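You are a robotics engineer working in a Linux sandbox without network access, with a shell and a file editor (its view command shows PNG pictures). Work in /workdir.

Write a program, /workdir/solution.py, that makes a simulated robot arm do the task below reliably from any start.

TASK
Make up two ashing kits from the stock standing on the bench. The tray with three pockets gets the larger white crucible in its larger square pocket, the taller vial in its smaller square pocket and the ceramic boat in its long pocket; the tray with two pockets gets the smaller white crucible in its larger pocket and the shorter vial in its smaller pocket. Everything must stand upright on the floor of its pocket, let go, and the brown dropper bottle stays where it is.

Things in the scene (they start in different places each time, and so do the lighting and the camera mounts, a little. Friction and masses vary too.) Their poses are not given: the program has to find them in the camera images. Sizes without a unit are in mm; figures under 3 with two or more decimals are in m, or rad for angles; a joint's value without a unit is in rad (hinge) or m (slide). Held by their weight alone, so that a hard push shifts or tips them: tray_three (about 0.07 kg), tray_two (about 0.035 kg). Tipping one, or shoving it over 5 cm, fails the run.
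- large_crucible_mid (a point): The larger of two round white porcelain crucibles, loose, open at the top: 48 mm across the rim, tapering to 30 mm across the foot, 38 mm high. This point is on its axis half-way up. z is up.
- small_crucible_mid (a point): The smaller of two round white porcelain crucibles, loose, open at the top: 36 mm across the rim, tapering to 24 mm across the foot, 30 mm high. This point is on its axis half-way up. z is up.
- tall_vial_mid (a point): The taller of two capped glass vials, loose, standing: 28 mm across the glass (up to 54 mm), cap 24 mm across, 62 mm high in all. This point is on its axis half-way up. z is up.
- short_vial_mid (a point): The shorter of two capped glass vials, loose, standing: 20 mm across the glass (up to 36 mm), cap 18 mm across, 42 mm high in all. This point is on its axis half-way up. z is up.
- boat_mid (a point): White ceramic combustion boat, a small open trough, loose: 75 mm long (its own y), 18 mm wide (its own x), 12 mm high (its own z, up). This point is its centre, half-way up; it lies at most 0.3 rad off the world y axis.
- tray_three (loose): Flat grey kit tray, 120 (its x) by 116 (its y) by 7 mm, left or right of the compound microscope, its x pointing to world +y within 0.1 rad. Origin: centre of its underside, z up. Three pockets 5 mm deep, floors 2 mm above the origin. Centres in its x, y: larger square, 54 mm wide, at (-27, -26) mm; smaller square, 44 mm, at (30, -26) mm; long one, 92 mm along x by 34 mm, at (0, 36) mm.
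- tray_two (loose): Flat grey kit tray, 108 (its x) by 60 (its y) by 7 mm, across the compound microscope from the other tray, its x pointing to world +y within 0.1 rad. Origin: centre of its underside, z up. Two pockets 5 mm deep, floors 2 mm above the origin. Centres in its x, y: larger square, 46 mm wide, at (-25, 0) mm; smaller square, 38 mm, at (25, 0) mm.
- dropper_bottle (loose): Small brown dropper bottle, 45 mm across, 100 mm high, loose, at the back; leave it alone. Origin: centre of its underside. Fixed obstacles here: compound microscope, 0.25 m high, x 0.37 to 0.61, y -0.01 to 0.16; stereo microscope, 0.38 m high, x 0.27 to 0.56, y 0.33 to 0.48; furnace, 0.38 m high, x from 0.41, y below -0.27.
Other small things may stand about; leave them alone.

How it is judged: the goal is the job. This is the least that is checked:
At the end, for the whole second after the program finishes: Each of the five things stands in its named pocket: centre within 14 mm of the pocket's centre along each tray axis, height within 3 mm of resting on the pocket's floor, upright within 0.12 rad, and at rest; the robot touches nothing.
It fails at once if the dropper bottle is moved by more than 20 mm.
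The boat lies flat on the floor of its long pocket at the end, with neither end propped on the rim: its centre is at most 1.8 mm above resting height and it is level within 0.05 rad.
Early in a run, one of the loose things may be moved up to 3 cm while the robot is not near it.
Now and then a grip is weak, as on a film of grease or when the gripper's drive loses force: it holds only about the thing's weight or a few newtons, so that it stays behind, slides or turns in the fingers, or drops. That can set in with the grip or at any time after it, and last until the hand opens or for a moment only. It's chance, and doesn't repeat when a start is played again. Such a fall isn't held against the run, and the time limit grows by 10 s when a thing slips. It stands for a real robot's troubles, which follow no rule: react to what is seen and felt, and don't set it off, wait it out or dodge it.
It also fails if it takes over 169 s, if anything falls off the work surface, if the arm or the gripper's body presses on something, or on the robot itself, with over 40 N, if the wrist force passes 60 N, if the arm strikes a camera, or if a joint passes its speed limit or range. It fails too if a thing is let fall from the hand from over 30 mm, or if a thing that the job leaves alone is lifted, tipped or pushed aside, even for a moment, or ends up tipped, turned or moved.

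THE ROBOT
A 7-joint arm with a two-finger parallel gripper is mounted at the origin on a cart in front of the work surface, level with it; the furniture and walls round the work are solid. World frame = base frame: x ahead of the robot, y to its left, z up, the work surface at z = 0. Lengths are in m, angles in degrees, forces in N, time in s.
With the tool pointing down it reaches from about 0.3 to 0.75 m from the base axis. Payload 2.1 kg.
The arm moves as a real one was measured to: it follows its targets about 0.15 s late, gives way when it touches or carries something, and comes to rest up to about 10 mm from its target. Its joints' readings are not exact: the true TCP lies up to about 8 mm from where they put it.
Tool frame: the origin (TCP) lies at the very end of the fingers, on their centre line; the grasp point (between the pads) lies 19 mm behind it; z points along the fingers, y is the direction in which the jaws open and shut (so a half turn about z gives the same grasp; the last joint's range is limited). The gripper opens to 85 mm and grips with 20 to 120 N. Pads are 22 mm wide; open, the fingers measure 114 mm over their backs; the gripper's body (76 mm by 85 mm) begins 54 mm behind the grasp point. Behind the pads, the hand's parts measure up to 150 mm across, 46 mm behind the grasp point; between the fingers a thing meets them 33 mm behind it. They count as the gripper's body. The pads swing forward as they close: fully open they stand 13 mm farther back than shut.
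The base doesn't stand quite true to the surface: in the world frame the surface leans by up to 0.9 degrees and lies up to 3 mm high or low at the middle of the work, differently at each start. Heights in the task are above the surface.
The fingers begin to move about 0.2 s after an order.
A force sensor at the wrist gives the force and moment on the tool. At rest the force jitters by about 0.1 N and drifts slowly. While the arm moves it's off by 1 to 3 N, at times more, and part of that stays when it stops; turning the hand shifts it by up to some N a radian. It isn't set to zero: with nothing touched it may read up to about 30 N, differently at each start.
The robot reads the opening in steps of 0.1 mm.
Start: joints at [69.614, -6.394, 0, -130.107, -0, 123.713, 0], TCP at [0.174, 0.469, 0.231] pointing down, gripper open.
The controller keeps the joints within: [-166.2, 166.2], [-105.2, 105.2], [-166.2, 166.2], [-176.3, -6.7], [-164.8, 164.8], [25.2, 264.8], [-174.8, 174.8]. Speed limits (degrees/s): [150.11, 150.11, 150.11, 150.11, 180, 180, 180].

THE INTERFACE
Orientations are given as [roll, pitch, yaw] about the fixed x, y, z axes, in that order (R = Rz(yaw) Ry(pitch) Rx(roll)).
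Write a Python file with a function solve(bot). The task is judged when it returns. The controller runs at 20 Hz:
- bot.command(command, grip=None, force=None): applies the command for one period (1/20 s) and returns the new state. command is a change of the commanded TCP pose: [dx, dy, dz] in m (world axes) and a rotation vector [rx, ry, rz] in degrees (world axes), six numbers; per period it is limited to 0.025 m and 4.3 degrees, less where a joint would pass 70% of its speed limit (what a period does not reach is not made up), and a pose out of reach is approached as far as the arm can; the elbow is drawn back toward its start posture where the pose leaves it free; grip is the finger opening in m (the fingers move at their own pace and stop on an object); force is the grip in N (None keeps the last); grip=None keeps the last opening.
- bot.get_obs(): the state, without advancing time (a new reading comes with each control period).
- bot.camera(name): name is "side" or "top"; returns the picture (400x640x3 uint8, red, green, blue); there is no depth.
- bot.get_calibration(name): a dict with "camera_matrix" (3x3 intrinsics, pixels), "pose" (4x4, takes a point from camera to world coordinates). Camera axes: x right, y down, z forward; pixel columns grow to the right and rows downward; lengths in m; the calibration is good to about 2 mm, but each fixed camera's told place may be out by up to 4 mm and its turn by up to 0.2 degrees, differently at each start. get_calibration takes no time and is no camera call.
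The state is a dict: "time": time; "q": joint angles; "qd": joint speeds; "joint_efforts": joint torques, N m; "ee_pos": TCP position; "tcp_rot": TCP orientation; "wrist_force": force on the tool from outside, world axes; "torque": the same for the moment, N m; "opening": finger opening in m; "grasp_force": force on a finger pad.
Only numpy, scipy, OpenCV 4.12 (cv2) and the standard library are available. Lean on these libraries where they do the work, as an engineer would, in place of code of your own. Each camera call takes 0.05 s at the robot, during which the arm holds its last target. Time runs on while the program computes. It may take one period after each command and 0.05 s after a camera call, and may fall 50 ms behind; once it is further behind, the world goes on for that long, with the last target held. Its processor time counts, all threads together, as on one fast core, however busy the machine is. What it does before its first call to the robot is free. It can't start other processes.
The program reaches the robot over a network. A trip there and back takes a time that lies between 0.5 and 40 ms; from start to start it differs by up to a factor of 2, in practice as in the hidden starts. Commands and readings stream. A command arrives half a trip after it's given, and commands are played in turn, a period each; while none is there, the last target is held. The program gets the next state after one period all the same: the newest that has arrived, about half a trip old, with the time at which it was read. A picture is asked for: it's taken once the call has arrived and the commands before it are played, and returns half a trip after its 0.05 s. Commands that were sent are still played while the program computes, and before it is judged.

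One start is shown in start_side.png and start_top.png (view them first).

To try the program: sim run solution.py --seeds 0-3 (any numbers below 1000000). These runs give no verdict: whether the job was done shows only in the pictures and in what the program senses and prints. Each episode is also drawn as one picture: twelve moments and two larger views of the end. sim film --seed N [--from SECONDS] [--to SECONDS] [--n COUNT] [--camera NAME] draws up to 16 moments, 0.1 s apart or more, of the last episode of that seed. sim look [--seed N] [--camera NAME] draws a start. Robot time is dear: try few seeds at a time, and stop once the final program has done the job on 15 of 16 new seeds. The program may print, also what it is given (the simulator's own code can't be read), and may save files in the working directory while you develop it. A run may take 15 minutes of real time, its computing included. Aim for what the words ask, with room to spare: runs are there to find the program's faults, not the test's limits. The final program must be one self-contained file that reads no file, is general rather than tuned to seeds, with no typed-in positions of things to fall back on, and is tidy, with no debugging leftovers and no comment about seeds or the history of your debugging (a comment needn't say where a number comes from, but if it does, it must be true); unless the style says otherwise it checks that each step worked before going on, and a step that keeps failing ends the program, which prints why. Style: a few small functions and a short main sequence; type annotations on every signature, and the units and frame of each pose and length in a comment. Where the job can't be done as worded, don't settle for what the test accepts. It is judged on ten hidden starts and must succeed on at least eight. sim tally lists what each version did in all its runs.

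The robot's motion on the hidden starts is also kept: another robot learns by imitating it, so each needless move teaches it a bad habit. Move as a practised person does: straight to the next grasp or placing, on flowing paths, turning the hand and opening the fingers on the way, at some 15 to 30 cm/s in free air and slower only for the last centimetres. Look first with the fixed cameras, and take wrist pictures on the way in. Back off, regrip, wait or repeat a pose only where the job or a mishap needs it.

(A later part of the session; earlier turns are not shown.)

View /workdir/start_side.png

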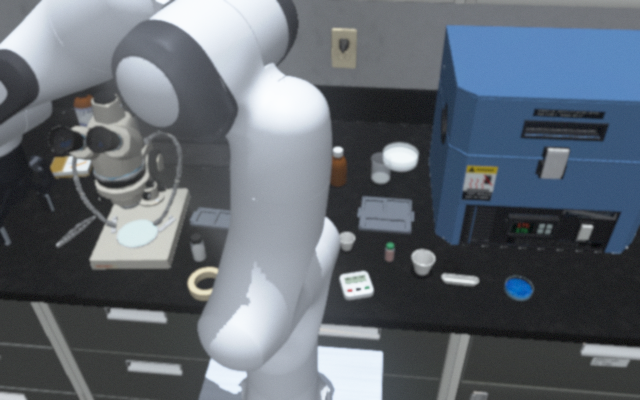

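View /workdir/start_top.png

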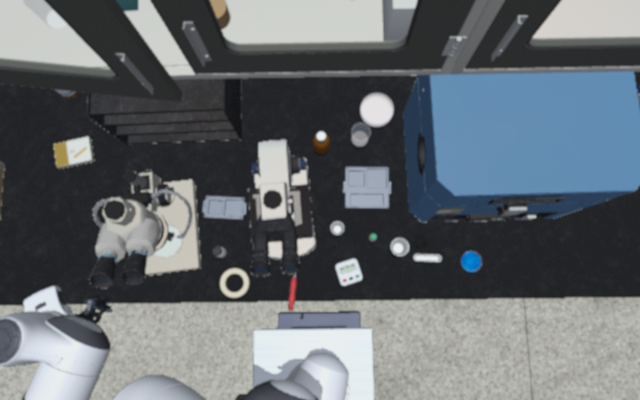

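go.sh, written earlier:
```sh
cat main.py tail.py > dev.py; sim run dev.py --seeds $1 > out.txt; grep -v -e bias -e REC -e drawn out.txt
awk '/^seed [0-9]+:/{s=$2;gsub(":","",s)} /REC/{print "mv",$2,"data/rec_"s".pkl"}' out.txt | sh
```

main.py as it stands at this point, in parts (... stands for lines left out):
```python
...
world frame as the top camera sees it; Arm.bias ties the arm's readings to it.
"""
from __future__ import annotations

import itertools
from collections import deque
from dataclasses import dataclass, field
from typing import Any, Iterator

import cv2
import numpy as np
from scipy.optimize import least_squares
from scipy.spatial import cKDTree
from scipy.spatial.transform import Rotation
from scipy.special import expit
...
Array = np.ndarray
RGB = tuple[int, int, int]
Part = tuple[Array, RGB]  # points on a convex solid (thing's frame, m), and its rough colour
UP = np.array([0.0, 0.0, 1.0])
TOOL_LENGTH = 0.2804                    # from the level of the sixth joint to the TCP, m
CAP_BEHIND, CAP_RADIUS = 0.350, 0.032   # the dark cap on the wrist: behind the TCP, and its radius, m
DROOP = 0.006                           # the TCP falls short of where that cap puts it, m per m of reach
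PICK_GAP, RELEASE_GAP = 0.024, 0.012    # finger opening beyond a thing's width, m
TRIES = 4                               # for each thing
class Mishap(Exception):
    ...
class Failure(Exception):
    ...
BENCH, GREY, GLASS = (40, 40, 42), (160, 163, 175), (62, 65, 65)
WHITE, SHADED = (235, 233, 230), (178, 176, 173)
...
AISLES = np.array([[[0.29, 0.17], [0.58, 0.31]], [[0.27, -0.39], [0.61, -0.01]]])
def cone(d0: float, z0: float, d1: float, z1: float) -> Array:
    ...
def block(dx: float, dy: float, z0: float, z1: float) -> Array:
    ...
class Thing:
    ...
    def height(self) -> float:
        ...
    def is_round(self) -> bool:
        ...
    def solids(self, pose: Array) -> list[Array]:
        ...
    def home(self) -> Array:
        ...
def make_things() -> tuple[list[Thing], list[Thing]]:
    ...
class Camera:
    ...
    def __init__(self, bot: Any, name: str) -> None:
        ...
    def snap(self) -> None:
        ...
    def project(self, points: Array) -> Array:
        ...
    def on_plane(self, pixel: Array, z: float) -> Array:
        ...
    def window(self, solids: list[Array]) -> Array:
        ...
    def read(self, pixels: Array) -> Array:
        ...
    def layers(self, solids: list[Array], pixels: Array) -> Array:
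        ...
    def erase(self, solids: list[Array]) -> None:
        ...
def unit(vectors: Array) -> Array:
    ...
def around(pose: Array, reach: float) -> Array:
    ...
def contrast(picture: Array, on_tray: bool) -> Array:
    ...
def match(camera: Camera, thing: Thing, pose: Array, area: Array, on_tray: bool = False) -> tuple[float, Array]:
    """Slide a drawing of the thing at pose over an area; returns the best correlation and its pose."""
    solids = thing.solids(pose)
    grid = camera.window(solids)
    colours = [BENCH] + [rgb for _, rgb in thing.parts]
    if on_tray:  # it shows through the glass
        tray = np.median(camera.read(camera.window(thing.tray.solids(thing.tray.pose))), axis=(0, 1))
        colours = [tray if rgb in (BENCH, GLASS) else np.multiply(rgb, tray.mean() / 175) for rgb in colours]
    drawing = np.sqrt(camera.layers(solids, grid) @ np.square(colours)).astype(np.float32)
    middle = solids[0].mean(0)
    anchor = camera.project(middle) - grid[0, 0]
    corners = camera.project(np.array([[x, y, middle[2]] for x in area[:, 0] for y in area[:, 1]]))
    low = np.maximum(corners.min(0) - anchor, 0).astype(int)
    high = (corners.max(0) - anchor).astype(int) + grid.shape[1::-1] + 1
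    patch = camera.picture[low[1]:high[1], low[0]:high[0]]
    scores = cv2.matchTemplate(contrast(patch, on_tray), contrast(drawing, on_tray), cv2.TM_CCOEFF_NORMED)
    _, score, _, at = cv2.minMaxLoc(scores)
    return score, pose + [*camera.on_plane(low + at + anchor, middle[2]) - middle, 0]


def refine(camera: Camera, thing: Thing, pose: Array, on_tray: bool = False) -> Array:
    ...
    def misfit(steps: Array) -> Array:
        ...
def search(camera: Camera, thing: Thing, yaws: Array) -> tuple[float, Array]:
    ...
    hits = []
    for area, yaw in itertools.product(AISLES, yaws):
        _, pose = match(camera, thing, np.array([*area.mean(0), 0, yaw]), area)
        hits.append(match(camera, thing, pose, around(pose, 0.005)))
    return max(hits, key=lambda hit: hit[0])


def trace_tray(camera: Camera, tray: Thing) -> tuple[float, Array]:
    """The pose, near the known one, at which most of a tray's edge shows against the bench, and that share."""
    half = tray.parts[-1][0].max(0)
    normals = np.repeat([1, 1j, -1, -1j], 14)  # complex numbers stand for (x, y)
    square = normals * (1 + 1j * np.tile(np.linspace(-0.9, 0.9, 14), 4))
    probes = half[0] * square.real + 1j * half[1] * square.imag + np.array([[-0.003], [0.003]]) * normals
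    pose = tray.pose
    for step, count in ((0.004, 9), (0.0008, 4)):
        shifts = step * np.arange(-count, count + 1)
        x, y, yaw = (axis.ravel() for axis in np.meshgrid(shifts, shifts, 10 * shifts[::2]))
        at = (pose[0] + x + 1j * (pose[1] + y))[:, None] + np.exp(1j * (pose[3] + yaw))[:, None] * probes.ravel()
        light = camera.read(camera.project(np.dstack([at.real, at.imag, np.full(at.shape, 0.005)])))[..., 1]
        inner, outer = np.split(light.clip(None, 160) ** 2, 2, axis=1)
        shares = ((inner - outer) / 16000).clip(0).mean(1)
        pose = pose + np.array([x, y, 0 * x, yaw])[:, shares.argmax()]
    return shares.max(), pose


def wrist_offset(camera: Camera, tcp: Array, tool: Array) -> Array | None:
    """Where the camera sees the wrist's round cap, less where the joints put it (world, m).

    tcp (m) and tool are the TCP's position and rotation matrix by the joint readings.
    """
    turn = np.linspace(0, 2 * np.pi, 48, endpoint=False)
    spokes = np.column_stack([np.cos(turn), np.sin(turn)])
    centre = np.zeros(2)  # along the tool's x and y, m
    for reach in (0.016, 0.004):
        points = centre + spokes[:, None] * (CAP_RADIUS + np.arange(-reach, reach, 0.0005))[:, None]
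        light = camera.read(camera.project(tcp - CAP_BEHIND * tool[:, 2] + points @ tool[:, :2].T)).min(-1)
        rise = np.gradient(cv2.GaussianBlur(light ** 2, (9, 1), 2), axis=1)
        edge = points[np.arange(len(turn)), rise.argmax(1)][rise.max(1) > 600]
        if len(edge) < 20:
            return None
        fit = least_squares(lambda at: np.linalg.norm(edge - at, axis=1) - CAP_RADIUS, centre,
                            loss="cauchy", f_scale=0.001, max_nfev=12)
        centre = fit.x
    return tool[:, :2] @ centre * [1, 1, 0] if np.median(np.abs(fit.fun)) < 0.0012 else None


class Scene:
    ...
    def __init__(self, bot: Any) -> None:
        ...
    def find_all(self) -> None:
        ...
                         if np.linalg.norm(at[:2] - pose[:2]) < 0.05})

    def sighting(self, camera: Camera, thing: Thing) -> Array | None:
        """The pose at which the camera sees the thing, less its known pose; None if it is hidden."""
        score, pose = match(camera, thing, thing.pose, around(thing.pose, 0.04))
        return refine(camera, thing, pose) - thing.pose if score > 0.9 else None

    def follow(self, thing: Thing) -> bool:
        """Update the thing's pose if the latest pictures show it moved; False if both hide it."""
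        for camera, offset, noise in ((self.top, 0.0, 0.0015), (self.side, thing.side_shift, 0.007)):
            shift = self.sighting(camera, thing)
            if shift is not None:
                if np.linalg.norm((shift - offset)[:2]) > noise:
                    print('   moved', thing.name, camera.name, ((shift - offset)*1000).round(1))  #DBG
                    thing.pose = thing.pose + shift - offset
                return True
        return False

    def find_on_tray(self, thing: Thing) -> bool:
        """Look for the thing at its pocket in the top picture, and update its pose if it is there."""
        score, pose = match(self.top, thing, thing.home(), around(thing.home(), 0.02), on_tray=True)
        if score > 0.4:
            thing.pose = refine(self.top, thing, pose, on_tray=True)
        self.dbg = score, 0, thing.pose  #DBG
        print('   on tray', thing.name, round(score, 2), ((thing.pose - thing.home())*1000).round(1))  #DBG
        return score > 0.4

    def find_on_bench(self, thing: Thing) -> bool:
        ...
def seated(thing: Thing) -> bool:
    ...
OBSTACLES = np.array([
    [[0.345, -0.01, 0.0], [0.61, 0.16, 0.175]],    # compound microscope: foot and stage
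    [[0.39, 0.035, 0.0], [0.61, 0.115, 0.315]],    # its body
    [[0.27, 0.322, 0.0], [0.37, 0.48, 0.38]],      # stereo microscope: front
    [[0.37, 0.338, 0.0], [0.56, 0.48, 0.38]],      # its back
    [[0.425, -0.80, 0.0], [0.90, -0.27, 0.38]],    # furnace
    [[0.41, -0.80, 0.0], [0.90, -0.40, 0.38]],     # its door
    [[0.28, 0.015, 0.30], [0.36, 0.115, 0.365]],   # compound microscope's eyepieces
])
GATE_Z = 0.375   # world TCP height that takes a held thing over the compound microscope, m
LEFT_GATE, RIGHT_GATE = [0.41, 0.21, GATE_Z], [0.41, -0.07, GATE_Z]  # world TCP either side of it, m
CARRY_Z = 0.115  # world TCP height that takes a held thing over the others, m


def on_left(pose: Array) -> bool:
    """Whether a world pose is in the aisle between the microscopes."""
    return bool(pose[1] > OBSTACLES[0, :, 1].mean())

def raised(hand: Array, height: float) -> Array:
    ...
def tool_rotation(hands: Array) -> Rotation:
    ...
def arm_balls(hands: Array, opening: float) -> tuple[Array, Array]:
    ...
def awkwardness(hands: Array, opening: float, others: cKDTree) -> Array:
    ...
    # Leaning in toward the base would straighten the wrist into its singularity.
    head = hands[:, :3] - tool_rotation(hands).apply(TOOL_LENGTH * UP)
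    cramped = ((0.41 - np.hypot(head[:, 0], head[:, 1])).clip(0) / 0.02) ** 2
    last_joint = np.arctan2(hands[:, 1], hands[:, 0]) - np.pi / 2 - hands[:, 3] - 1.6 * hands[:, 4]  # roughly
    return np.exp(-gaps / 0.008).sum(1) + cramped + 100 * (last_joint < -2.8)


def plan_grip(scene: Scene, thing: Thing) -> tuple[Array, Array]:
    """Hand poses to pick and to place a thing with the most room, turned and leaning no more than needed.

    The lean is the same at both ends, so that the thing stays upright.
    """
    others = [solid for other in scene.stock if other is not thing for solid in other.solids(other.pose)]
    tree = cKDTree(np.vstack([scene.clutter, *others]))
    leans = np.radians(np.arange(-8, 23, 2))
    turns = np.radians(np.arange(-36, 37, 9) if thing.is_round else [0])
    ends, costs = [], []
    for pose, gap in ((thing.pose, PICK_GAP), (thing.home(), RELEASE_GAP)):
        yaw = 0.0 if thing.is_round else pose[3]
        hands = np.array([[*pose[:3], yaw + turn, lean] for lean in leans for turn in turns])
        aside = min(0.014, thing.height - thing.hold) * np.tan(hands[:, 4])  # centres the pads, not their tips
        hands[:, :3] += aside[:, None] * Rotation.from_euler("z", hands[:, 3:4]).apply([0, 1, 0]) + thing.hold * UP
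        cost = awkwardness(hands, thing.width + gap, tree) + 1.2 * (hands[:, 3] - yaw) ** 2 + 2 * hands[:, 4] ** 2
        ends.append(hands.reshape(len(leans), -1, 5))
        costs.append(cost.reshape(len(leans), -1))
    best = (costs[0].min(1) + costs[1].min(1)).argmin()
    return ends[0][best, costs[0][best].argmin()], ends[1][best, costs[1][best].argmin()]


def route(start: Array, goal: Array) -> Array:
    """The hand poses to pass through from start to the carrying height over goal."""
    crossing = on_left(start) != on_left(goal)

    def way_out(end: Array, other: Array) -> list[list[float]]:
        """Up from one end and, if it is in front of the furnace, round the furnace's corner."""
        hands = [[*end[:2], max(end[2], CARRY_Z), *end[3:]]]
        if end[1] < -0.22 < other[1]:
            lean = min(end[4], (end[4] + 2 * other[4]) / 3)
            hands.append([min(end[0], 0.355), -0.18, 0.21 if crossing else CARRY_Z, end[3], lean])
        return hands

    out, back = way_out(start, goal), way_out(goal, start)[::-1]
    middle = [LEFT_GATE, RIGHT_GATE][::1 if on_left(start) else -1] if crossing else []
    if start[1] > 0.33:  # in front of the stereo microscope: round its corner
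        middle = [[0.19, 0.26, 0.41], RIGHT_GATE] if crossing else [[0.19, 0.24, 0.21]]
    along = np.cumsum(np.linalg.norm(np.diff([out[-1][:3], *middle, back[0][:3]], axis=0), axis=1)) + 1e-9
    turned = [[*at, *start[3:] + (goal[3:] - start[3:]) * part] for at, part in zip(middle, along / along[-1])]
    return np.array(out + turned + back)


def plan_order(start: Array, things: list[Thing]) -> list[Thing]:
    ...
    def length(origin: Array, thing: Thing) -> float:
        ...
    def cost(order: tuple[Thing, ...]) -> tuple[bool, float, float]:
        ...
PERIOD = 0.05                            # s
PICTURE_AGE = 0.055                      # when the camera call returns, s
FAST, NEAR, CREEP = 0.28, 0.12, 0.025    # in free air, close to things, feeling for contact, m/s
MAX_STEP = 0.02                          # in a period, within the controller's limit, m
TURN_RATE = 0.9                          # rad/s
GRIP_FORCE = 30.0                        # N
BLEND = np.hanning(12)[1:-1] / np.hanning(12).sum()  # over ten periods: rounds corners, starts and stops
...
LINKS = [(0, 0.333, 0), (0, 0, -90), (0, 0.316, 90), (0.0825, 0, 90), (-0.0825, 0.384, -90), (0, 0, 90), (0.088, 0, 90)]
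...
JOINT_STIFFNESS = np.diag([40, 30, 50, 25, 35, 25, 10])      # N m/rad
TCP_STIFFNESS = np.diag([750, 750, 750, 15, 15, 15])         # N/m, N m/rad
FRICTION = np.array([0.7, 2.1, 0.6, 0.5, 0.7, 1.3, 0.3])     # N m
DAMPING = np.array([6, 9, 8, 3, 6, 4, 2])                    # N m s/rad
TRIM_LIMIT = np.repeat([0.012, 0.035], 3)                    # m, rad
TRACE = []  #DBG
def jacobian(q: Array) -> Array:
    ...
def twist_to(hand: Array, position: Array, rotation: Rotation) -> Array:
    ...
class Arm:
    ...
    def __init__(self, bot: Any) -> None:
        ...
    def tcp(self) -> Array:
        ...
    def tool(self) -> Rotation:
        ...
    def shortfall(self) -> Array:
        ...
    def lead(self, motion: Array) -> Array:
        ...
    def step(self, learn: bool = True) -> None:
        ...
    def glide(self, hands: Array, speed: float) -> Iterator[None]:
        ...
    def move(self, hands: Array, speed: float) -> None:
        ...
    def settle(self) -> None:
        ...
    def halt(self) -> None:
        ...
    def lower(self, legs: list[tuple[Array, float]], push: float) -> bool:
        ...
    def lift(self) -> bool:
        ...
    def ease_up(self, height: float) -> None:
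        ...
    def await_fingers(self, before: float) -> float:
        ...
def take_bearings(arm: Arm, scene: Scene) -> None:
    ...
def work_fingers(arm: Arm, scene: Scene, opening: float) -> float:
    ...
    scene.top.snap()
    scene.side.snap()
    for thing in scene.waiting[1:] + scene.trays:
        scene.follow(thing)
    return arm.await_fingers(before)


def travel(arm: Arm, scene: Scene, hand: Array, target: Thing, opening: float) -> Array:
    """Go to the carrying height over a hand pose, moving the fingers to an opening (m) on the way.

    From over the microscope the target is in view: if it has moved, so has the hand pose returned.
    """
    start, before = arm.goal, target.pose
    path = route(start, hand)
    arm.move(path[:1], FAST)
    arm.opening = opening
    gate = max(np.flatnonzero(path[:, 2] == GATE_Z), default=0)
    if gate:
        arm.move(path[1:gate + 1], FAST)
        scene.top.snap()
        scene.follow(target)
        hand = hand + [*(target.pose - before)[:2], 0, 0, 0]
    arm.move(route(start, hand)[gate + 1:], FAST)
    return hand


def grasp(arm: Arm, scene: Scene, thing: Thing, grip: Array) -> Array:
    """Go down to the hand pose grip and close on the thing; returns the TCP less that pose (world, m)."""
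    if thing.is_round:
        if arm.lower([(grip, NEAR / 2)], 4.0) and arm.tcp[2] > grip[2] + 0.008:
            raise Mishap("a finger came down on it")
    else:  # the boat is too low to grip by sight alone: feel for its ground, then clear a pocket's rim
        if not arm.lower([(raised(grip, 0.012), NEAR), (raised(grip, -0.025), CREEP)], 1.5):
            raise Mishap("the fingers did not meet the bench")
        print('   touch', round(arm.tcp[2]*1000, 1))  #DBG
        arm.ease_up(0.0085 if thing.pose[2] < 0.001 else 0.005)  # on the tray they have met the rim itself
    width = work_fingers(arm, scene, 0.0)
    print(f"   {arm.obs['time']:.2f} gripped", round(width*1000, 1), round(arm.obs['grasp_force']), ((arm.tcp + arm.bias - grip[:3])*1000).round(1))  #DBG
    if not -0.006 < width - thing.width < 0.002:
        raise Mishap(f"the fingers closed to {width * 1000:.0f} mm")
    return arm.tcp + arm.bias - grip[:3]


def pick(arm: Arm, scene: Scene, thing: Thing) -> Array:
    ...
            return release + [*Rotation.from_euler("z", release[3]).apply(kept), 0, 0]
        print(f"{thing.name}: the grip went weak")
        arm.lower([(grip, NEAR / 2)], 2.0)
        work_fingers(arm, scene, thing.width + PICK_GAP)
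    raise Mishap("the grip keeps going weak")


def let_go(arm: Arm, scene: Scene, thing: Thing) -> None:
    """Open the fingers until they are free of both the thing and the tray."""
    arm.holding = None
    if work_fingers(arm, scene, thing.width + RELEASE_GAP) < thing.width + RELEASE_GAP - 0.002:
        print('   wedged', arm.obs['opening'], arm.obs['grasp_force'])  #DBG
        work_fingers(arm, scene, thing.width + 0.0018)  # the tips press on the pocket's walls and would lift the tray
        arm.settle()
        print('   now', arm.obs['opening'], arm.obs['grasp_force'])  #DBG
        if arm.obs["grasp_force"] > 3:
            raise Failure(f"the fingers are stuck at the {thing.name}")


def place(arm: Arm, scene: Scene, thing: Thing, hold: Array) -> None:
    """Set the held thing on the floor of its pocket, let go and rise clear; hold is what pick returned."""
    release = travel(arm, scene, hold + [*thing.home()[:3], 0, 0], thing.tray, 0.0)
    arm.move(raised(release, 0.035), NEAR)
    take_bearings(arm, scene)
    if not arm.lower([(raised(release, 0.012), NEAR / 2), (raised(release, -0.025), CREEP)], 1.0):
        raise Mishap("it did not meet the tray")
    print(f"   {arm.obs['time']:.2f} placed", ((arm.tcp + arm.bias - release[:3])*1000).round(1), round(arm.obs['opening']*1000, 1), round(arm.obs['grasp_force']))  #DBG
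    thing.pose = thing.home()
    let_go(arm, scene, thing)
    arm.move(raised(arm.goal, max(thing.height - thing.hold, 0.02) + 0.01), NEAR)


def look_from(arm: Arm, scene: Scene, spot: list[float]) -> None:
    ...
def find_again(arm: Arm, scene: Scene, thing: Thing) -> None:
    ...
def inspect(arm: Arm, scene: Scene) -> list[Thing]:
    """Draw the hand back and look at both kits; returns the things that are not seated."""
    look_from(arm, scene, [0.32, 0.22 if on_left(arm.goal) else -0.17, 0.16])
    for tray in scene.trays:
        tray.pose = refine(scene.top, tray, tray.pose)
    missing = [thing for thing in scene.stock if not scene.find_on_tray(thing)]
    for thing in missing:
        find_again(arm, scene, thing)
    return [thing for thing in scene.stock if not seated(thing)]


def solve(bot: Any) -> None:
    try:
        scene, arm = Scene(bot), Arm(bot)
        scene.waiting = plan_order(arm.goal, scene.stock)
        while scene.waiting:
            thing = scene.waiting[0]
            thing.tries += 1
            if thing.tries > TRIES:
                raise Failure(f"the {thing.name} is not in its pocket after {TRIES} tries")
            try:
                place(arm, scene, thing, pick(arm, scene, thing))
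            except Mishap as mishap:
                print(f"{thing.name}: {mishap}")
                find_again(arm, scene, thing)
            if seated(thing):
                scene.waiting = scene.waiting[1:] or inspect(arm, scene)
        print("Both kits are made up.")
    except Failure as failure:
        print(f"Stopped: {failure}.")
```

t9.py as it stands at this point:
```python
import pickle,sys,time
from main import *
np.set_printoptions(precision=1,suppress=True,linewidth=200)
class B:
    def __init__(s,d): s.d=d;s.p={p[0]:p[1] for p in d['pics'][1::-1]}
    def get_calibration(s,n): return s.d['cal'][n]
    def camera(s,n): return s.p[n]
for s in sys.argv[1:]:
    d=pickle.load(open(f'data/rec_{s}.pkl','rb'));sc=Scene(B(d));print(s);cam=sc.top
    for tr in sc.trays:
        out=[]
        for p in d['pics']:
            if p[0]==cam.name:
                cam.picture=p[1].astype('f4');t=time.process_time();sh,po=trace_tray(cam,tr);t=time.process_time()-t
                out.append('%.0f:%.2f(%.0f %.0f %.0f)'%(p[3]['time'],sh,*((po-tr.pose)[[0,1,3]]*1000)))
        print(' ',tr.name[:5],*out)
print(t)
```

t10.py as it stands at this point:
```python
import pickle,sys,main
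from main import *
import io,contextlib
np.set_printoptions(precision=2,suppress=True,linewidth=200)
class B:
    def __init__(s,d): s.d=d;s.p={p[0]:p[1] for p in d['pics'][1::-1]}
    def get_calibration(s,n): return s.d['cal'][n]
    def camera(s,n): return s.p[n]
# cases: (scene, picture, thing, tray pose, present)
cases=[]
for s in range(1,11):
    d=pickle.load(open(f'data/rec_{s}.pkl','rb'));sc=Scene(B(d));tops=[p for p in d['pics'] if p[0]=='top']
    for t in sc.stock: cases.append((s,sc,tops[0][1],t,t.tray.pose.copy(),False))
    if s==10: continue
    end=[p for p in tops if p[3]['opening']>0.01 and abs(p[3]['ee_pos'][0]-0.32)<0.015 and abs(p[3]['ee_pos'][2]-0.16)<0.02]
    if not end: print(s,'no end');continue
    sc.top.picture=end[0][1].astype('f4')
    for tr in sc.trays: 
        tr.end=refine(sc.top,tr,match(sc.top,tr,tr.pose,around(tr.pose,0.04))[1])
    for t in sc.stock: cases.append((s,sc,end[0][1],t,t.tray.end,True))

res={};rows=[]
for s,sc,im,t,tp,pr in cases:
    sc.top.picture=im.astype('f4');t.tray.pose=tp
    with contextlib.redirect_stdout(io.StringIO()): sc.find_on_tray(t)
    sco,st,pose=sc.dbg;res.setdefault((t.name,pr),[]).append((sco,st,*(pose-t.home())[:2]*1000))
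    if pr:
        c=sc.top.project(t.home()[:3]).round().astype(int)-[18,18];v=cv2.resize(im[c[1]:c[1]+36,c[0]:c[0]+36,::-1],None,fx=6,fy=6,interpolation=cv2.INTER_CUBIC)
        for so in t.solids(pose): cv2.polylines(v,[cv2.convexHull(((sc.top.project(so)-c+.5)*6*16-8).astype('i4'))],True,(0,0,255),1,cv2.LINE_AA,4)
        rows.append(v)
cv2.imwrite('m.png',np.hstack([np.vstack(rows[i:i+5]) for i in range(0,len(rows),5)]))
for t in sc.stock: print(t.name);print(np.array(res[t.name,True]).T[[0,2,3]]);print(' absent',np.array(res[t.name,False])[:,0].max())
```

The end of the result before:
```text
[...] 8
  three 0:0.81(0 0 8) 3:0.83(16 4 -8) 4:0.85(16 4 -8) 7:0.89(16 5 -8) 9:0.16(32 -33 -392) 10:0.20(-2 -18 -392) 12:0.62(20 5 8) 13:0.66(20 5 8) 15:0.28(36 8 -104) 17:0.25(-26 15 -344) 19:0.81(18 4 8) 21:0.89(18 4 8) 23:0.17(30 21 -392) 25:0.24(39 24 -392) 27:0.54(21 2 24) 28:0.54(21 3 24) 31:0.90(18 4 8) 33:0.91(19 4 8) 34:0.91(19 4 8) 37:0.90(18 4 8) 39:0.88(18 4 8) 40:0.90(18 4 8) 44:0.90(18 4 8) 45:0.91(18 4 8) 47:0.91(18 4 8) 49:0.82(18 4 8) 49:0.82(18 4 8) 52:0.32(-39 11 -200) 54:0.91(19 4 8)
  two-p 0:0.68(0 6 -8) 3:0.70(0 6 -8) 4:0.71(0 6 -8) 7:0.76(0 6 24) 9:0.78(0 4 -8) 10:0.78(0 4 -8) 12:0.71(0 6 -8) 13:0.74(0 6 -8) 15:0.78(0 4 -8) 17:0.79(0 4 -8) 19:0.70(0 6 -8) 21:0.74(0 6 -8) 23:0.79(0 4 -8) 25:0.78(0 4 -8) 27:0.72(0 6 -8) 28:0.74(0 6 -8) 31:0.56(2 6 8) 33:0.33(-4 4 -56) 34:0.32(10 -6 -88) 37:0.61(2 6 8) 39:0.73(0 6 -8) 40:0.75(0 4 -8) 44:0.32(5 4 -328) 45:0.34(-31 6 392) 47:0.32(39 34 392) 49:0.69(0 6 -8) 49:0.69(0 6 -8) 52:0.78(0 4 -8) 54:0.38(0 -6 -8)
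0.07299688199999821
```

```bash
cd /workdir && python - <<'E'
s=open('main.py').read()
def rep(a,b):
    global s
    assert s.count(a)==1,a
    s=s.replace(a,b)
a=s.index("def trace_tray(");b=s.index("def wrist_offset(")
s=s[:a]+'''def trace_tray(camera: Camera, tray: Thing) -> tuple[float, Array]:
    """The pose, near the known one, at which most of a tray's edge shows against the bench, and that share."""
    tabs, body = (points.max(0) for points, _ in tray.parts)
    along = np.linspace(-0.9, 0.9, 12)
    end = [[tabs[0] if abs(y) < tabs[1] else body[0], y, 0.005] for y in along * body[1]]
    edge = np.array(end + [[x, body[1], 0.005] for x in along * body[0]])  # one half of it, tray frame, m
    edge = np.vstack([edge, edge * [-1, -1, 1]])
    outward = 0.003 * np.repeat([[1, 0, 0], [0, 1, 0], [-1, 0, 0], [0, -1, 0]], len(along), axis=0)
    probes = Thing("probes", [(np.vstack([edge - outward, edge + outward]), GREY)])
    pose = tray.pose
    for step, count in ((0.004, 9), (0.0008, 4)):
        steps = step * np.arange(-count, count + 1)
        shifts, turns = np.array(list(itertools.product(steps, steps, [0]))), 10 * steps[::2]
        turned = camera.project(np.array([probes.solids(pose + [0, 0, 0, turn])[0] for turn in turns]))
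        shifted = camera.project(pose[:3] + shifts) - camera.project(pose[:3])
        light = camera.read(turned.reshape(1, -1, 2) + shifted[:, None])[..., 1].clip(None, 160) ** 2
        inner, outer = np.split(light.reshape(len(shifts), len(turns), -1), 2, axis=2)
        shares = (inner - outer).clip(0).mean(2) / 16000
        shift, turn = np.unravel_index(shares.argmax(), shares.shape)
        pose = pose + [*shifts[shift], turns[turn]]
    return shares.max(), pose


'''+s[b:]
a=s.index("    def follow(");b=s.index("    def find_on_tray(")
s=s[:a]+'''    def follow(self, thing: Thing) -> bool:
        """Update the thing's pose if the latest pictures show it moved; False if both hide it."""
        shift, noise = self.sighting(self.top, thing), 0.0015
        if shift is None and thing in self.trays:
            share, pose = trace_tray(self.top, thing)
            shift, noise = pose - thing.pose if share > 0.52 else None, 0.003
        if shift is None and (seen := self.sighting(self.side, thing)) is not None:
            shift, noise = seen - thing.side_shift, 0.007
        if shift is not None and np.linalg.norm(shift[:2]) > noise:
            print('   moved', thing.name, noise, (shift*1000).round(1))  #DBG
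            thing.pose = thing.pose + shift
        return shift is not None

'''+s[b:]
rep('''        tray.pose = refine(scene.top, tray, tray.pose)
''','''        scene.follow(tray)
''')
open('main.py','w').write(s)
E
cat >> t9.py <<'E'
E
python t9.py 16 14; cat > t13.py <<'E'
exec(open('t9.py').read().split('for s in')[0])
for s in sys.argv[1:]:
    d=pickle.load(open(f'data/rec_{s}.pkl','rb'));sc=Scene(B(d));cam=sc.top
    for tr in sc.trays:
        bad=[];good=[]
        for p in d['pics']:
            if p[0]=='top':
                cam.picture=p[1].astype('f4');sh=sc.sighting(cam,tr)
                if sh is not None: tr.pose=tr.pose+sh
                sh,po=trace_tray(cam,tr);e=np.linalg.norm((po-tr.pose)[:2])*1000
                (bad if e>3 else good).append((round(float(sh),2),round(e,1),round(p[3]['time'])))
        print(s,tr.name[:5],'bad',sorted(bad)[-2:],'worst good',max(g[1] for g in good if g[0]>.52))
E
python t13.py 4 5 6 7 8 9 10 11 12 13 14 15 17 18
```

```text
16
  three 0:1.05(0 0 8) 2:0.91(0 -1 -8) 4:0.75(9 -31 280) 6:0.31(20 38 328) 7:0.28(5 28 312) 10:0.38(11 -32 328) 11:0.79(9 -30 296) 12:0.79(9 -30 296) 15:0.73(10 -31 296) 16:0.73(10 -31 296) 18:0.79(9 -30 296) 19:0.77(9 -31 280) 21:0.73(10 -31 296) 23:0.73(10 -31 296) 25:0.78(9 -30 296) 27:0.77(9 -30 296) 30:0.18(-10 -30 168) 32:0.32(6 -3 200) 33:0.35(5 -3 216) 36:0.49(10 -30 280) 38:0.69(9 -30 280) 39:0.67(10 -31 280) 43:0.32(11 -33 328) 44:0.24(39 25 8) 46:0.20(14 19 -152) 48:0.62(9 -30 296) 51:0.59(10 -31 296) 53:0.49(9 -30 296)
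  two-p 0:0.95(0 0 8) 2:0.95(0 0 8) 4:0.96(0 -1 8) 6:0.93(0 0 8) 7:0.93(0 0 8) 10:0.96(0 -1 8) 11:0.68(1 -2 -24) 12:0.81(0 -2 -8) 15:0.32(-17 -17 -392) 16:0.27(38 24 -392) 18:0.72(2 0 24) 19:0.83(1 0 8) 21:0.27(-20 17 -392) 23:0.23(20 0 -360) 25:0.95(0 0 8) 27:0.96(0 0 8) 30:0.96(0 0 8) 32:0.96(0 0 8) 33:0.96(0 0 8) 36:0.96(0 -1 8) 38:0.97(0 -1 8) 39:0.96(0 0 8) 43:0.96(0 0 8) 44:0.95(0 0 8) 46:0.96(0 0 8) 48:0.92(0 0 8) 51:0.41(-3 -3 104) 53:0.92(0 0 8)
14
  three 0:0.91(0 0 8) 3:0.70(0 -1 -8) 4:0.75(0 -1 -8) 7:0.51(1 0 8) 8:0.82(0 0 8) 10:0.80(0 0 8) 12:0.91(0 -1 8) 14:0.87(0 -1 8) 17:0.42(1 1 -8) 18:0.30(-6 -6 -56) 20:0.27(-2 -14 -264) 23:0.43(1 0 8) 25:0.90(0 0 8) 26:0.88(0 -1 8) 29:0.20(2 -1 24) 31:0.31(34 23 312) 32:0.21(6 11 216) 35:0.30(1 0 24) 37:0.93(0 -1 8) 38:0.91(0 0 8) 41:0.85(0 -1 8) 42:0.84(0 0 8) 44:0.92(0 -1 8) 45:0.90(0 0 8) 48:0.53(1 0 24) 50:0.21(35 14 -312) 52:0.21(-1 9 -216) 54:0.75(1 -1 8)
  two-p 0:0.90(0 0 8) 3:0.91(0 0 8) 4:0.90(0 0 8) 7:0.81(-14 5 -8) 8:0.19(39 2 -392) 10:0.22(38 -1 -152) 12:0.36(-9 30 -184) 14:0.34(-11 4 -72) 17:0.78(-14 5 -8) 18:0.81(-14 5 -8) 20:0.78(-14 5 -8) 23:0.78(-14 5 -8) 25:0.89(-14 5 -8) 26:0.87(-15 5 -8) 29:0.81(-15 5 8) 31:0.75(-14 5 -8) 32:0.76(-14 5 -8) 35:0.80(-15 5 8) 37:0.77(-14 5 -8) 38:0.88(-15 5 8) 41:0.21(30 -14 -184) 42:0.29(38 -18 -328) 44:0.38(-14 6 -8) 45:0.57(-14 5 -8) 48:0.67(-15 3 8) 50:0.78(-15 5 8) 52:0.79(-15 5 8) 54:0.91(-15 5 8)
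0.03116957499999984
4 three bad [(0.33, np.float64(33.8), 30), (0.77, np.float64(3.2), 13)] worst good 2.4
4 two-p bad [(0.27, np.float64(33.1), 19), (0.38, np.float64(4.3), 16)] worst good 0.8
5 three bad [(0.26, np.float64(25.4), 7), (0.27, np.float64(40.1), 44)] worst good 0.8
5 two-p bad [(0.37, np.float64(37.5), 35), (0.38, np.float64(20.5), 38)] worst good 1.8
6 three bad [(0.24, np.float64(46.6), 8), (0.28, np.float64(43.5), 36)] worst good 1.8
6 two-p bad [(0.24, np.float64(40.9), 18), (0.24, np.float64(47.1), 20)] worst good 0.0
7 three bad [(0.3, np.float64(24.2), 21), (0.31, np.float64(30.3), 20)] worst good 1.6
7 two-p bad [(0.24, np.float64(40.2), 37), (0.27, np.float64(49.5), 10)] worst good 0.0
8 three bad [(0.77, np.float64(3.2), 12), (0.81, np.float64(3.2), 13)] worst good 1.8
8 two-p bad [(0.26, np.float64(50.9), 47), (0.33, np.float64(5.8), 44)] worst good 2.3
9 three bad [(0.28, np.float64(27.2), 25), (0.31, np.float64(51.6), 37)] worst good 1.8
9 two-p bad [(0.29, np.float64(48.1), 17), (0.31, np.float64(20.8), 15)] worst good 2.4
10 three bad [(0.25, np.float64(29.1), 17), (0.31, np.float64(46.8), 46)] worst good 2.4
10 two-p bad [(0.23, np.float64(49.1), 34), (0.28, np.float64(37.0), 55)] worst good 0.8
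11 three bad [(0.27, np.float64(28.2), 8), (0.27, np.float64(34.4), 18)] worst good 1.1
11 two-p bad [(0.28, np.float64(38.2), 54), (0.31, np.float64(33.3), 10)] worst good 1.6
12 three bad [(0.27, np.float64(45.9), 22), (0.64, np.float64(3.2), 41)] worst good 0.8
12 two-p bad [(0.3, np.float64(37.4), 8), (0.3, np.float64(37.9), 16)] worst good 1.8
13 three bad [(0.27, np.float64(19.3), 16), (0.31, np.float64(28.3), 27)] worst good 0.8
13 two-p bad [(0.21, np.float64(48.6), 6), (0.25, np.float64(42.0), 8)] worst good 1.1
14 three bad [(0.3, np.float64(9.1), 18), (0.32, np.float64(41.5), 31)] worst good 0.8
14 two-p bad [(0.33, np.float64(4.1), 14), (0.36, np.float64(24.8), 12)] worst good 1.6
15 three bad [(0.27, np.float64(40.5), 25), (0.33, np.float64(7.5), 27)] worst good 2.5
15 two-p bad [(0.2, np.float64(39.1), 41), (0.35, np.float64(5.4), 3)] worst good 0.8
17 three bad [(0.26, np.float64(20.8), 24), (0.26, np.float64(34.5), 23)] worst good 1.6
17 two-p bad [(0.22, np.float64(46.0), 6), (0.29, np.float64(42.5), 7)] worst good 1.1
18 three bad [(0.25, np.float64(40.2), 39), (0.28, np.float64(28.4), 38)] worst good 1.8
18 two-p bad [(0.22, np.float64(32.2), 28), (0.27, np.float64(13.8), 8)] worst good 1.6
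```

```bash
cd /workdir && python - <<'E'
s=open('main.py').read()
def rep(a,b):
    global s
    assert s.count(a)==1,a
    s=s.replace(a,b)
rep("share > 0.52","share > 0.48")
rep('''        light = camera.read(turned.reshape(1, -1, 2) + shifted[:, None])[..., 1].clip(None, 160) ** 2
''','''        pixels = np.float32(turned.ravel()) + np.tile(np.float32(shifted), turned.size // 2)
        light = cv2.remap(green, pixels.reshape(len(shifts), -1, 2), None, cv2.INTER_LINEAR).clip(None, 160) ** 2
''')
rep('''    pose = tray.pose
    for step''','''    pose, green = tray.pose, camera.picture[..., 1].copy()
    for step''')
a=s.index("def plan_grip(");b=s.index("def route(")
s=s[:a]+'''def plan_grips(scene: Scene, thing: Thing) -> tuple[Array, Array, Array]:
    """For each of LEANS: the best hand pose to pick a thing, the best to place it, and their cost.

    The lean is the same at both ends, so that the thing stays upright.
    """
    others = [solid for other in scene.stock if other is not thing for solid in other.solids(other.pose)]
    tree = cKDTree(np.vstack([scene.clutter, *others]))
    turns = np.radians(np.arange(-36, 37, 9) if thing.is_round else [0])
    ends, total = [], np.zeros(len(LEANS))
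    for pose, gap in ((thing.pose, PICK_GAP), (thing.home(), RELEASE_GAP)):
        yaw = 0.0 if thing.is_round else pose[3]
        hands = np.array([[*pose[:3], yaw + turn, lean] for lean in LEANS for turn in turns])
        aside = min(0.014, thing.height - thing.hold) * np.tan(hands[:, 4])  # centres the pads, not their tips
        hands[:, :3] += aside[:, None] * Rotation.from_euler("z", hands[:, 3:4]).apply([0, 1, 0]) + thing.hold * UP
        costs = awkwardness(hands, thing.width + gap, tree) + 1.2 * (hands[:, 3] - yaw) ** 2 + 2 * hands[:, 4] ** 2
        best = costs.reshape(len(LEANS), -1).argmin(1) + len(turns) * np.arange(len(LEANS))
        ends.append(hands[best])
        total += costs[best]
    return ends[0], ends[1], total


'''+s[b:]
rep('''CARRY_Z = 0.115 ''','''LEANS = np.radians(np.arange(-16, 23, 2))  # to choose from
CARRY_Z = 0.115 ''')
a=s.index("def travel(");b=s.index("def grasp(")
s=s[:a]+'''def travel(arm: Arm, scene: Scene, target: Thing, aim: Callable[[], Array], opening: float) -> Array:
    """Go to the carrying height over the hand pose aim() and return it, setting the fingers (m) on the way.

    The arm will soon hide the target from the top camera, so it gets a last look from the top of the route.
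    """
    start, hand, before = arm.goal, aim(), target.pose
    path = route(start, hand)
    arm.move(path[:1], FAST)
    arm.opening = opening
    passed = 1 + max(np.flatnonzero(path[:, 2] == GATE_Z), default=0)
    if passed > 1:
        arm.move(path[1:passed], FAST)
    if passed > 1 or target in scene.trays:
        scene.top.snap()
        scene.follow(target)
    if target.pose is not before:
        hand = aim()
    arm.move(route(start, hand)[passed:], FAST)
    return hand


'''+s[b:]
a=s.index("def pick(");b=s.index("def let_go(")
s=s[:a]+'''def pick(arm: Arm, scene: Scene, thing: Thing) -> tuple[float, Array]:
    """Grip and lift a thing; returns the hand's lean, and how far the TCP is off the planned grip (world, m)."""
    def aim() -> Array:
        grips, _, costs = plan_grips(scene, thing)
        print(thing.name, (grips[costs.argmin(), :3]*1000).round(), np.degrees(grips[costs.argmin(), 3:]).round(), np.degrees(_[costs.argmin(), 3]).round(), costs.min().round(1))  #DBG
        return grips[costs.argmin()]

    grip = travel(arm, scene, thing, aim, thing.width + PICK_GAP)
    arm.move(raised(grip, thing.height - thing.hold + 0.015), NEAR)
    take_bearings(arm, scene)
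    for _ in range(TRIES):
        slack = grasp(arm, scene, thing, grip)
        if arm.lift():
            arm.holding = thing
            # The jaws centre the thing along their own axis; across it and in height it keeps its offset.
            return grip[4], Rotation.from_euler("z", -grip[3]).apply(slack) * [0, 1, 1]
        print(f"{thing.name}: the grip went weak")
        arm.lower([(grip, NEAR / 2)], 2.0)
        work_fingers(arm, scene, thing.width + PICK_GAP)
    raise Mishap("the grip keeps going weak")


'''+s[b:]
rep('''def place(arm: Arm, scene: Scene, thing: Thing, hold: Array) -> None:
    """Set the held thing on the floor of its pocket, let go and rise clear; hold is what pick returned."""
    release = travel(arm, scene, hold + [*thing.home()[:3], 0, 0], thing.tray, 0.0)
''','''def place(arm: Arm, scene: Scene, thing: Thing, lean: float, slack: Array) -> None:
    """Set the held thing on the floor of its pocket, let go and rise clear; lean and slack are from pick."""
    def aim() -> Array:
        hand = plan_grips(scene, thing)[1][LEANS == lean][0]
        return hand + [*Rotation.from_euler("z", hand[3]).apply(slack), 0, 0]

    release = travel(arm, scene, thing.tray, aim, 0.0)
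''')
rep("place(arm, scene, thing, pick(arm, scene, thing))","place(arm, scene, thing, *pick(arm, scene, thing))")
rep("Any, Iterator","Any, Callable, Iterator")
open('main.py','w').write(s)
E
cat > t14.py <<'E'
exec(open('t9.py').read().split('for s in')[0])
d=pickle.load(open(f'data/rec_16.pkl','rb'));sc=Scene(B(d))
print(np.degrees(LEANS))
for k in range(2):
    for th in sc.stock:
        if th.tray is sc.trays[0]:
            t=time.process_time();g,r,c=plan_grips(sc,th);print(th.name,c,np.degrees(r[:,3]),round(time.process_time()-t,3),th.home()*1000)
    sc.top.picture=[p for p in d['pics'] if p[0]=='top' and p[3]['time']>11][0][1].astype('f4');t=time.process_time();sc.follow(sc.trays[0]);print(round(time.process_time()-t,3))
E
python t14.py
```

```text
[-16. -14. -12. -10.  -8.  -6.  -4.  -2.   0.   2.   4.   6.   8.  10.  12.  14.  16.  18.  20.  22.]
large crucible [237.8 106.7  52.8  24.7  11.    4.7   2.3   1.6   1.6   2.1   2.9   4.2   6.4   9.9  13.3  16.3  22.8  38.9  79.9 185.1] [ 36.  -9.  -9.  -9.   0.   0.   0.   0.   0.   0.   0.   9.  -9. -27. -27. -36. -36. -36. -36. -36.] 0.039 [520.8 209.7   2.  -32.3]
tall vial [1504.2  694.3  290.6  139.1   65.7   33.1   17.7    9.9    5.9    3.9    2.8    2.3    1.9    1.6    1.3    1.1    1.1    1.2    1.5    1.9] [-36. -36.   0.  -9.  -9.  -9.  -9. -18. -18. -18. -18.  -9.  -9.   0.   9.   9.   9.   9.  27.  36.] 0.035 [522.6 266.7   2.  -32.3]
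boat [136.5  53.9  23.1  10.9   5.6   3.2   2.1   1.6   1.4   1.5   1.8   2.1   2.5   3.1   4.2   6.3  11.4  24.3 159.5 260.8] [-1.8 -1.8 -1.8 -1.8 -1.8 -1.8 -1.8 -1.8 -1.8 -1.8 -1.8 -1.8 -1.8 -1.8 -1.8 -1.8 -1.8 -1.8 -1.8 -1.8] 0.012 [459.7 238.7   2.  -32.3]
   moved three-pocket tray 0.003 [  8.8 -30.4   0.  296. ]
0.033
large crucible [236.6 106.6  53.5  25.9  12.9   7.7   6.9   8.8  12.7  19.1  29.   43.7  65.6  94.  127.9 170.9 235.8 334.5 497.7 786.5] [  0.   0.   0.   0.   0.   0.   0.   0.   0.   0.   0.   0.  -9. -27. -27. -36. -36. -36. -36. -36.] 0.036 [536.6 187.9   2.  263.7]
tall vial [83.9 46.  22.2 10.2  5.1  2.7  1.6  1.1  0.9  0.7  0.6  0.7  0.7  0.9  1.   1.3  1.8  2.4  3.2  5.5] [ 36.  36.  -9.  -9.  -9.  -9.  -9.  -9.  -9.   0.   0.   0.   0.   0.   0. -18. -27. -36. -36. -36.] 0.034 [521.7 242.9   2.  263.7]
boat [   2.     1.2    0.9    0.9    1.2    1.8    2.6    3.9    5.8    8.5   12.4   18.2   27.2   42.7   74.7  156.9  364.3  593.6 1144.7 2073.5] [15.1 15.1 15.1 15.1 15.1 15.1 15.1 15.1 15.1 15.1 15.1 15.1 15.1 15.1 15.1 15.1 15.1 15.1 15.1 15.1] 0.011 [469.7 197.8   2.  263.7]
0.033
```

```bash
cd /workdir && sed -i 's/np.arange(-16, 23, 2)/np.arange(-12, 23, 2)/' main.py && python - <<'E'
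t=open('t10.py').read()
t=t.replace("range(1,11)","[1,2,3,4,5,6,7,8,9,10,11,12,13,14,15,17,18]").replace("    if s==10: continue\n","").replace(".T[[0,2,3]])",".T[0])")
open('t10.py','w').write(t)
E
python t10.py; cp main.py main_bak.py; python - <<'E'
s=open('main.py').read()
s=s.replace('''    drawing = np.sqrt(camera.layers(solids, grid) @ np.square(colours)).astype(np.float32)
''','''    shares = camera.layers(solids, grid)
    drawing = np.sqrt(shares @ np.square(colours)).astype(np.float32)
    mask = np.uint8(shares[..., 0] < 0.97) if on_tray else None  # the tray's edge may be close by
''').replace("contrast(drawing, on_tray), cv2.TM_CCOEFF_NORMED)","contrast(drawing, on_tray), cv2.TM_CCOEFF_NORMED, None, mask)")
open('main.py','w').write(s)
E
python t10.py
```

```text
large crucible
[0.87 0.63 0.74 0.6  0.64 0.67 0.57 0.53 0.57 0.62 0.55 0.72 0.69 0.69 0.61 0.69 0.65]
 absent 0.4201081395149231
small crucible
[0.78 0.62 0.77 0.84 0.63 0.88 0.89 0.64 0.51 0.69 0.78 0.63 0.76 0.68 0.79 0.59 0.67]
 absent 0.2669786512851715
tall vial
[0.56 0.74 0.66 0.87 0.84 0.83 0.8  0.8  0.66 0.72 0.63 0.7  0.74 0.45 0.67 0.6  0.52]
 absent 0.36302801966667175
short vial
[0.88 0.93 0.97 0.95 0.95 0.96 0.98 0.92 0.96 0.95 0.95 0.94 0.97 0.94 0.94 0.95 0.93]
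 absent 0.2288466840982437
boat
[0.91 0.91 0.88 0.91 0.78 0.94 0.9  0.46 0.87 0.94 0.85 0.88 0.94 0.76 0.65 0.83 0.86]
 absent 0.4096943438053131
large crucible
[0.87 0.7  0.85 0.79 0.79 0.82 0.74 0.69 0.76 0.78 0.64 0.85 0.8  0.82 0.77 0.79 0.79]
 absent 0.5730907320976257
small crucible
[0.84 0.66 0.87 0.86 0.76 0.88 0.88 0.68 0.73 0.8  0.83 0.79 0.86 0.81 0.86 0.74 0.88]
 absent 0.4000587463378906
tall vial
[0.69 0.78 0.84 0.91 0.93 0.9  0.93 0.88 0.8  0.81 0.79 0.91 0.86 0.69 0.78 0.69 0.74]
 absent 0.502373993396759
short vial
[0.95 0.94 0.96 0.94 0.95 0.96 0.98 0.92 0.96 0.96 0.96 0.95 0.97 0.95 0.95 0.95 0.95]
 absent 0.28460052609443665
boat
[0.9  0.92 0.92 0.93 0.86 0.94 0.92 0.79 0.86 0.93 0.84 0.92 0.94 0.73 0.9  0.83 0.93]
 absent 0.44419804215431213
```

```bash
cd /workdir && sed -i 's/score > 0\.4/score > 0.58/; s/around(thing.home(), 0.02)/around(thing.home(), 0.025)/' main.py && sh go.sh 16,19 && python - <<'E'
s=open('main.py').read()
s=s.replace('''        return hand + [*Rotation.from_euler("z", hand[3]).apply(slack), 0, 0]''','''        bad={'boat':[-0.012,0,0,0,0],'short vial':[0,0.017,0,0,0],'large crucible':[0.018,0,0,0,0]}.get(thing.name,0) if thing.tries==1 else 0
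        return hand + [*Rotation.from_euler("z", hand[3]).apply(slack), 0, 0] + bad''')
open('inj.py','w').write(s+open('tail.py').read())
E
sim run inj.py --seeds 20 | tee out2.txt | grep -v bias;  mv $(awk '/REC/{print $2}' out2.txt) data/rec_20.pkl
```

```text
seed 16: ran (54.38 s, 0.51 s of it while the program computed)
    large crucible [352. 251.  20.] [-18.  -2.] 0.0 1.6
       moved three-pocket tray 0.003 [  3.2  -1.6   0.  120. ]
       4.06 gripped 44.8 31 [ 0.7  0.3 -0.1]
       7.28 placed [0.8 1.4 1. ] 44.8 31
    small crucible [421. -77.  15.] [-9. -2.] 0.0 3.2
       13.42 gripped 32.9 30 [ 0.5 -0.2 -0.3]
       16.65 placed [1.  0.2 1.7] 32.9 30
    short vial [ 393. -169.   17.] [0. 4.] 0.0 0.4
       20.30 gripped 18.6 32 [ 0.2 -0.5 -1.5]
       23.57 placed [ 1.8 -0.3  0.3] 18.6 33
    boat [ 367. -238.    6.] [ 6. -2.] 5.0 1.4
       touch 6.0
       28.23 gripped 16.2 30 [ 2.6 -0.3  9.3]
    boat: the grip went weak
       touch 5.9
       31.78 gripped 16.1 29 [-2.4  2.5 11.5]
       37.66 placed [ 1.3 -0.6 -2.3] 16.1 29
    tall vial [ 340. -321.   26.] [-18.  16.] 9.0 1.3
       44.26 gripped 26.9 34 [ 1.4  0.7 -3.2]
       50.49 placed [ 1.1  0.6 -2.9] 26.9 35
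       on tray large crucible 0.75 [0.7 4.1 0.  0. ]
       on tray small crucible 0.75 [1.9 0.  0.  0. ]
       on tray tall vial 0.88 [-0.7 -1.1  0.   0. ]
       on tray short vial 0.97 [ 3.2  0.4 -0.   0. ]
       on tray boat 0.92 [ 0.5  0.6 -0.  36.6]
    Both kits are made up.
seed 19: ran (48.16 s, 0.47 s of it while the program computed)
    short vial [352. 262.  17.] [36. 20.] 18.0 3.2
       moved boat 0.0015 [-28.5   0.1   0.   -0.1]
       4.16 gripped 18.6 32 [ 1.5  1.4 -2.2]
       7.28 placed [1.  1.6 2.4] 18.6 32
    large crucible [ 331. -306.   20.] [ 0. -2.] 0.0 0.2
       13.75 gripped 45.0 31 [ 0.8 -0.4 -0.3]
    large crucible: the grip went weak
       15.99 gripped 45.0 31 [ 1.6 -1.9 -2.6]
       19.93 placed [ 0.9 -1.   3.9] 45.0 31
    boat [ 339. -239.    6.] [6. 0.] 0.0 0.4
       touch -1.3
       24.98 gripped 16.2 30 [ 2.9 -1.   1.5]
       28.46 placed [ 0.7 -0.3  3. ] 16.2 30
    tall vial [433. -66.  26.] [ 0. 16.] 0.0 0.9
       32.12 gripped 26.9 30 [ 0.4 -0.3 -1.3]
       35.25 placed [1.1 0.4 1.8] 26.9 31
    small crucible [ 395. -166.   15.] [0. 2.] 0.0 0.7
       38.96 gripped 33.0 30 [ 0.3  0.2 -0.4]
       44.49 placed [ 0.9 -0.4  4.4] 33.0 30
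       on tray large crucible 0.79 [ 1.3 -0.4  0.   0. ]
       on tray small crucible 0.81 [ 0.2 -0.9  0.   0. ]
       on tray tall vial 0.71 [4.4 1.  0.  0. ]
       on tray short vial 0.96 [ 2.4  4.6 -0.   0. ]
       on tray boat 0.9 [ 1.5  1.1 -0.  16.6]
    Both kits are made up.
2 run
seed 20: ran (59.32 s, 0.28 s of it while the program computed)
  peaks (forces smoothed over 0.04 s; joint_speed as a share of its limit): {'wrist_N': 14.94, 'joint_speed': 0.46}
  printed:
    short vial [354. 244.  17.] [-9.  2.] 0.0 0.4
       moved tall vial 0.0015 [-19.   -8.6  -0.    0. ]
       4.05 gripped 18.5 30 [ 0.2  0.  -0.8]
       9.33 placed [ 0.7 -0.6 10.6] 18.5 31
    large crucible [426. -79.  20.] [-9. -4.] 0.0 3.8
       12.72 gripped 45.1 31 [ 1.3 -0.8 -0.9]
       18.14 placed [ 0.2 -0.3  4.1] 45.1 31
    small crucible [ 334. -318.   15.] [ 9. -2.] 0.0 0.3
       24.70 gripped 32.9 30 [ 0.6  0.1 -0.2]
       28.57 placed [ 0.9 -0.4  1.6] 32.9 30
    boat [ 392. -172.    6.] [15.  2.] 0.0 1.2
       touch 3.0
       32.92 gripped 16.2 30 [ 2.2 -0.2  5.8]
       38.54 placed [0.8 0.  2.2] 16.2 29
    tall vial [ 338. -257.   26.] [-9. 16.] 9.0 1.1
       44.90 gripped 26.7 31 [ 1.1 -0.3 -2. ]
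       50.82 placed [ 0.9  0.7 -2. ] 26.7 32
       on tray large crucible 0.51 [0. 0. 0. 0.]
       on tray small crucible 0.52 [0. 0. 0. 0.]
       on tray tall vial 0.59 [-2.8  1.3  0.   0. ]
       on tray short vial 0.92 [ 2.6 23.6 -0.   0. ]
       on tray boat 0.92 [-3.2 -0.7 -0.  -5.3]
       on bench large crucible 0.64 [ 616. -129.   -0.    0.]
       on tray large crucible 0.51 [0. 0. 0. 0.]
       on bench large crucible 0.76 [ 526. -192.   -0.    0.]
    Stopped: the large crucible is not standing anywhere in sight.
    REC data/run_1799223167181749843.pkl
seed 20 drawn, picture: /workdir/pics/film_47_20.png
1 run
```

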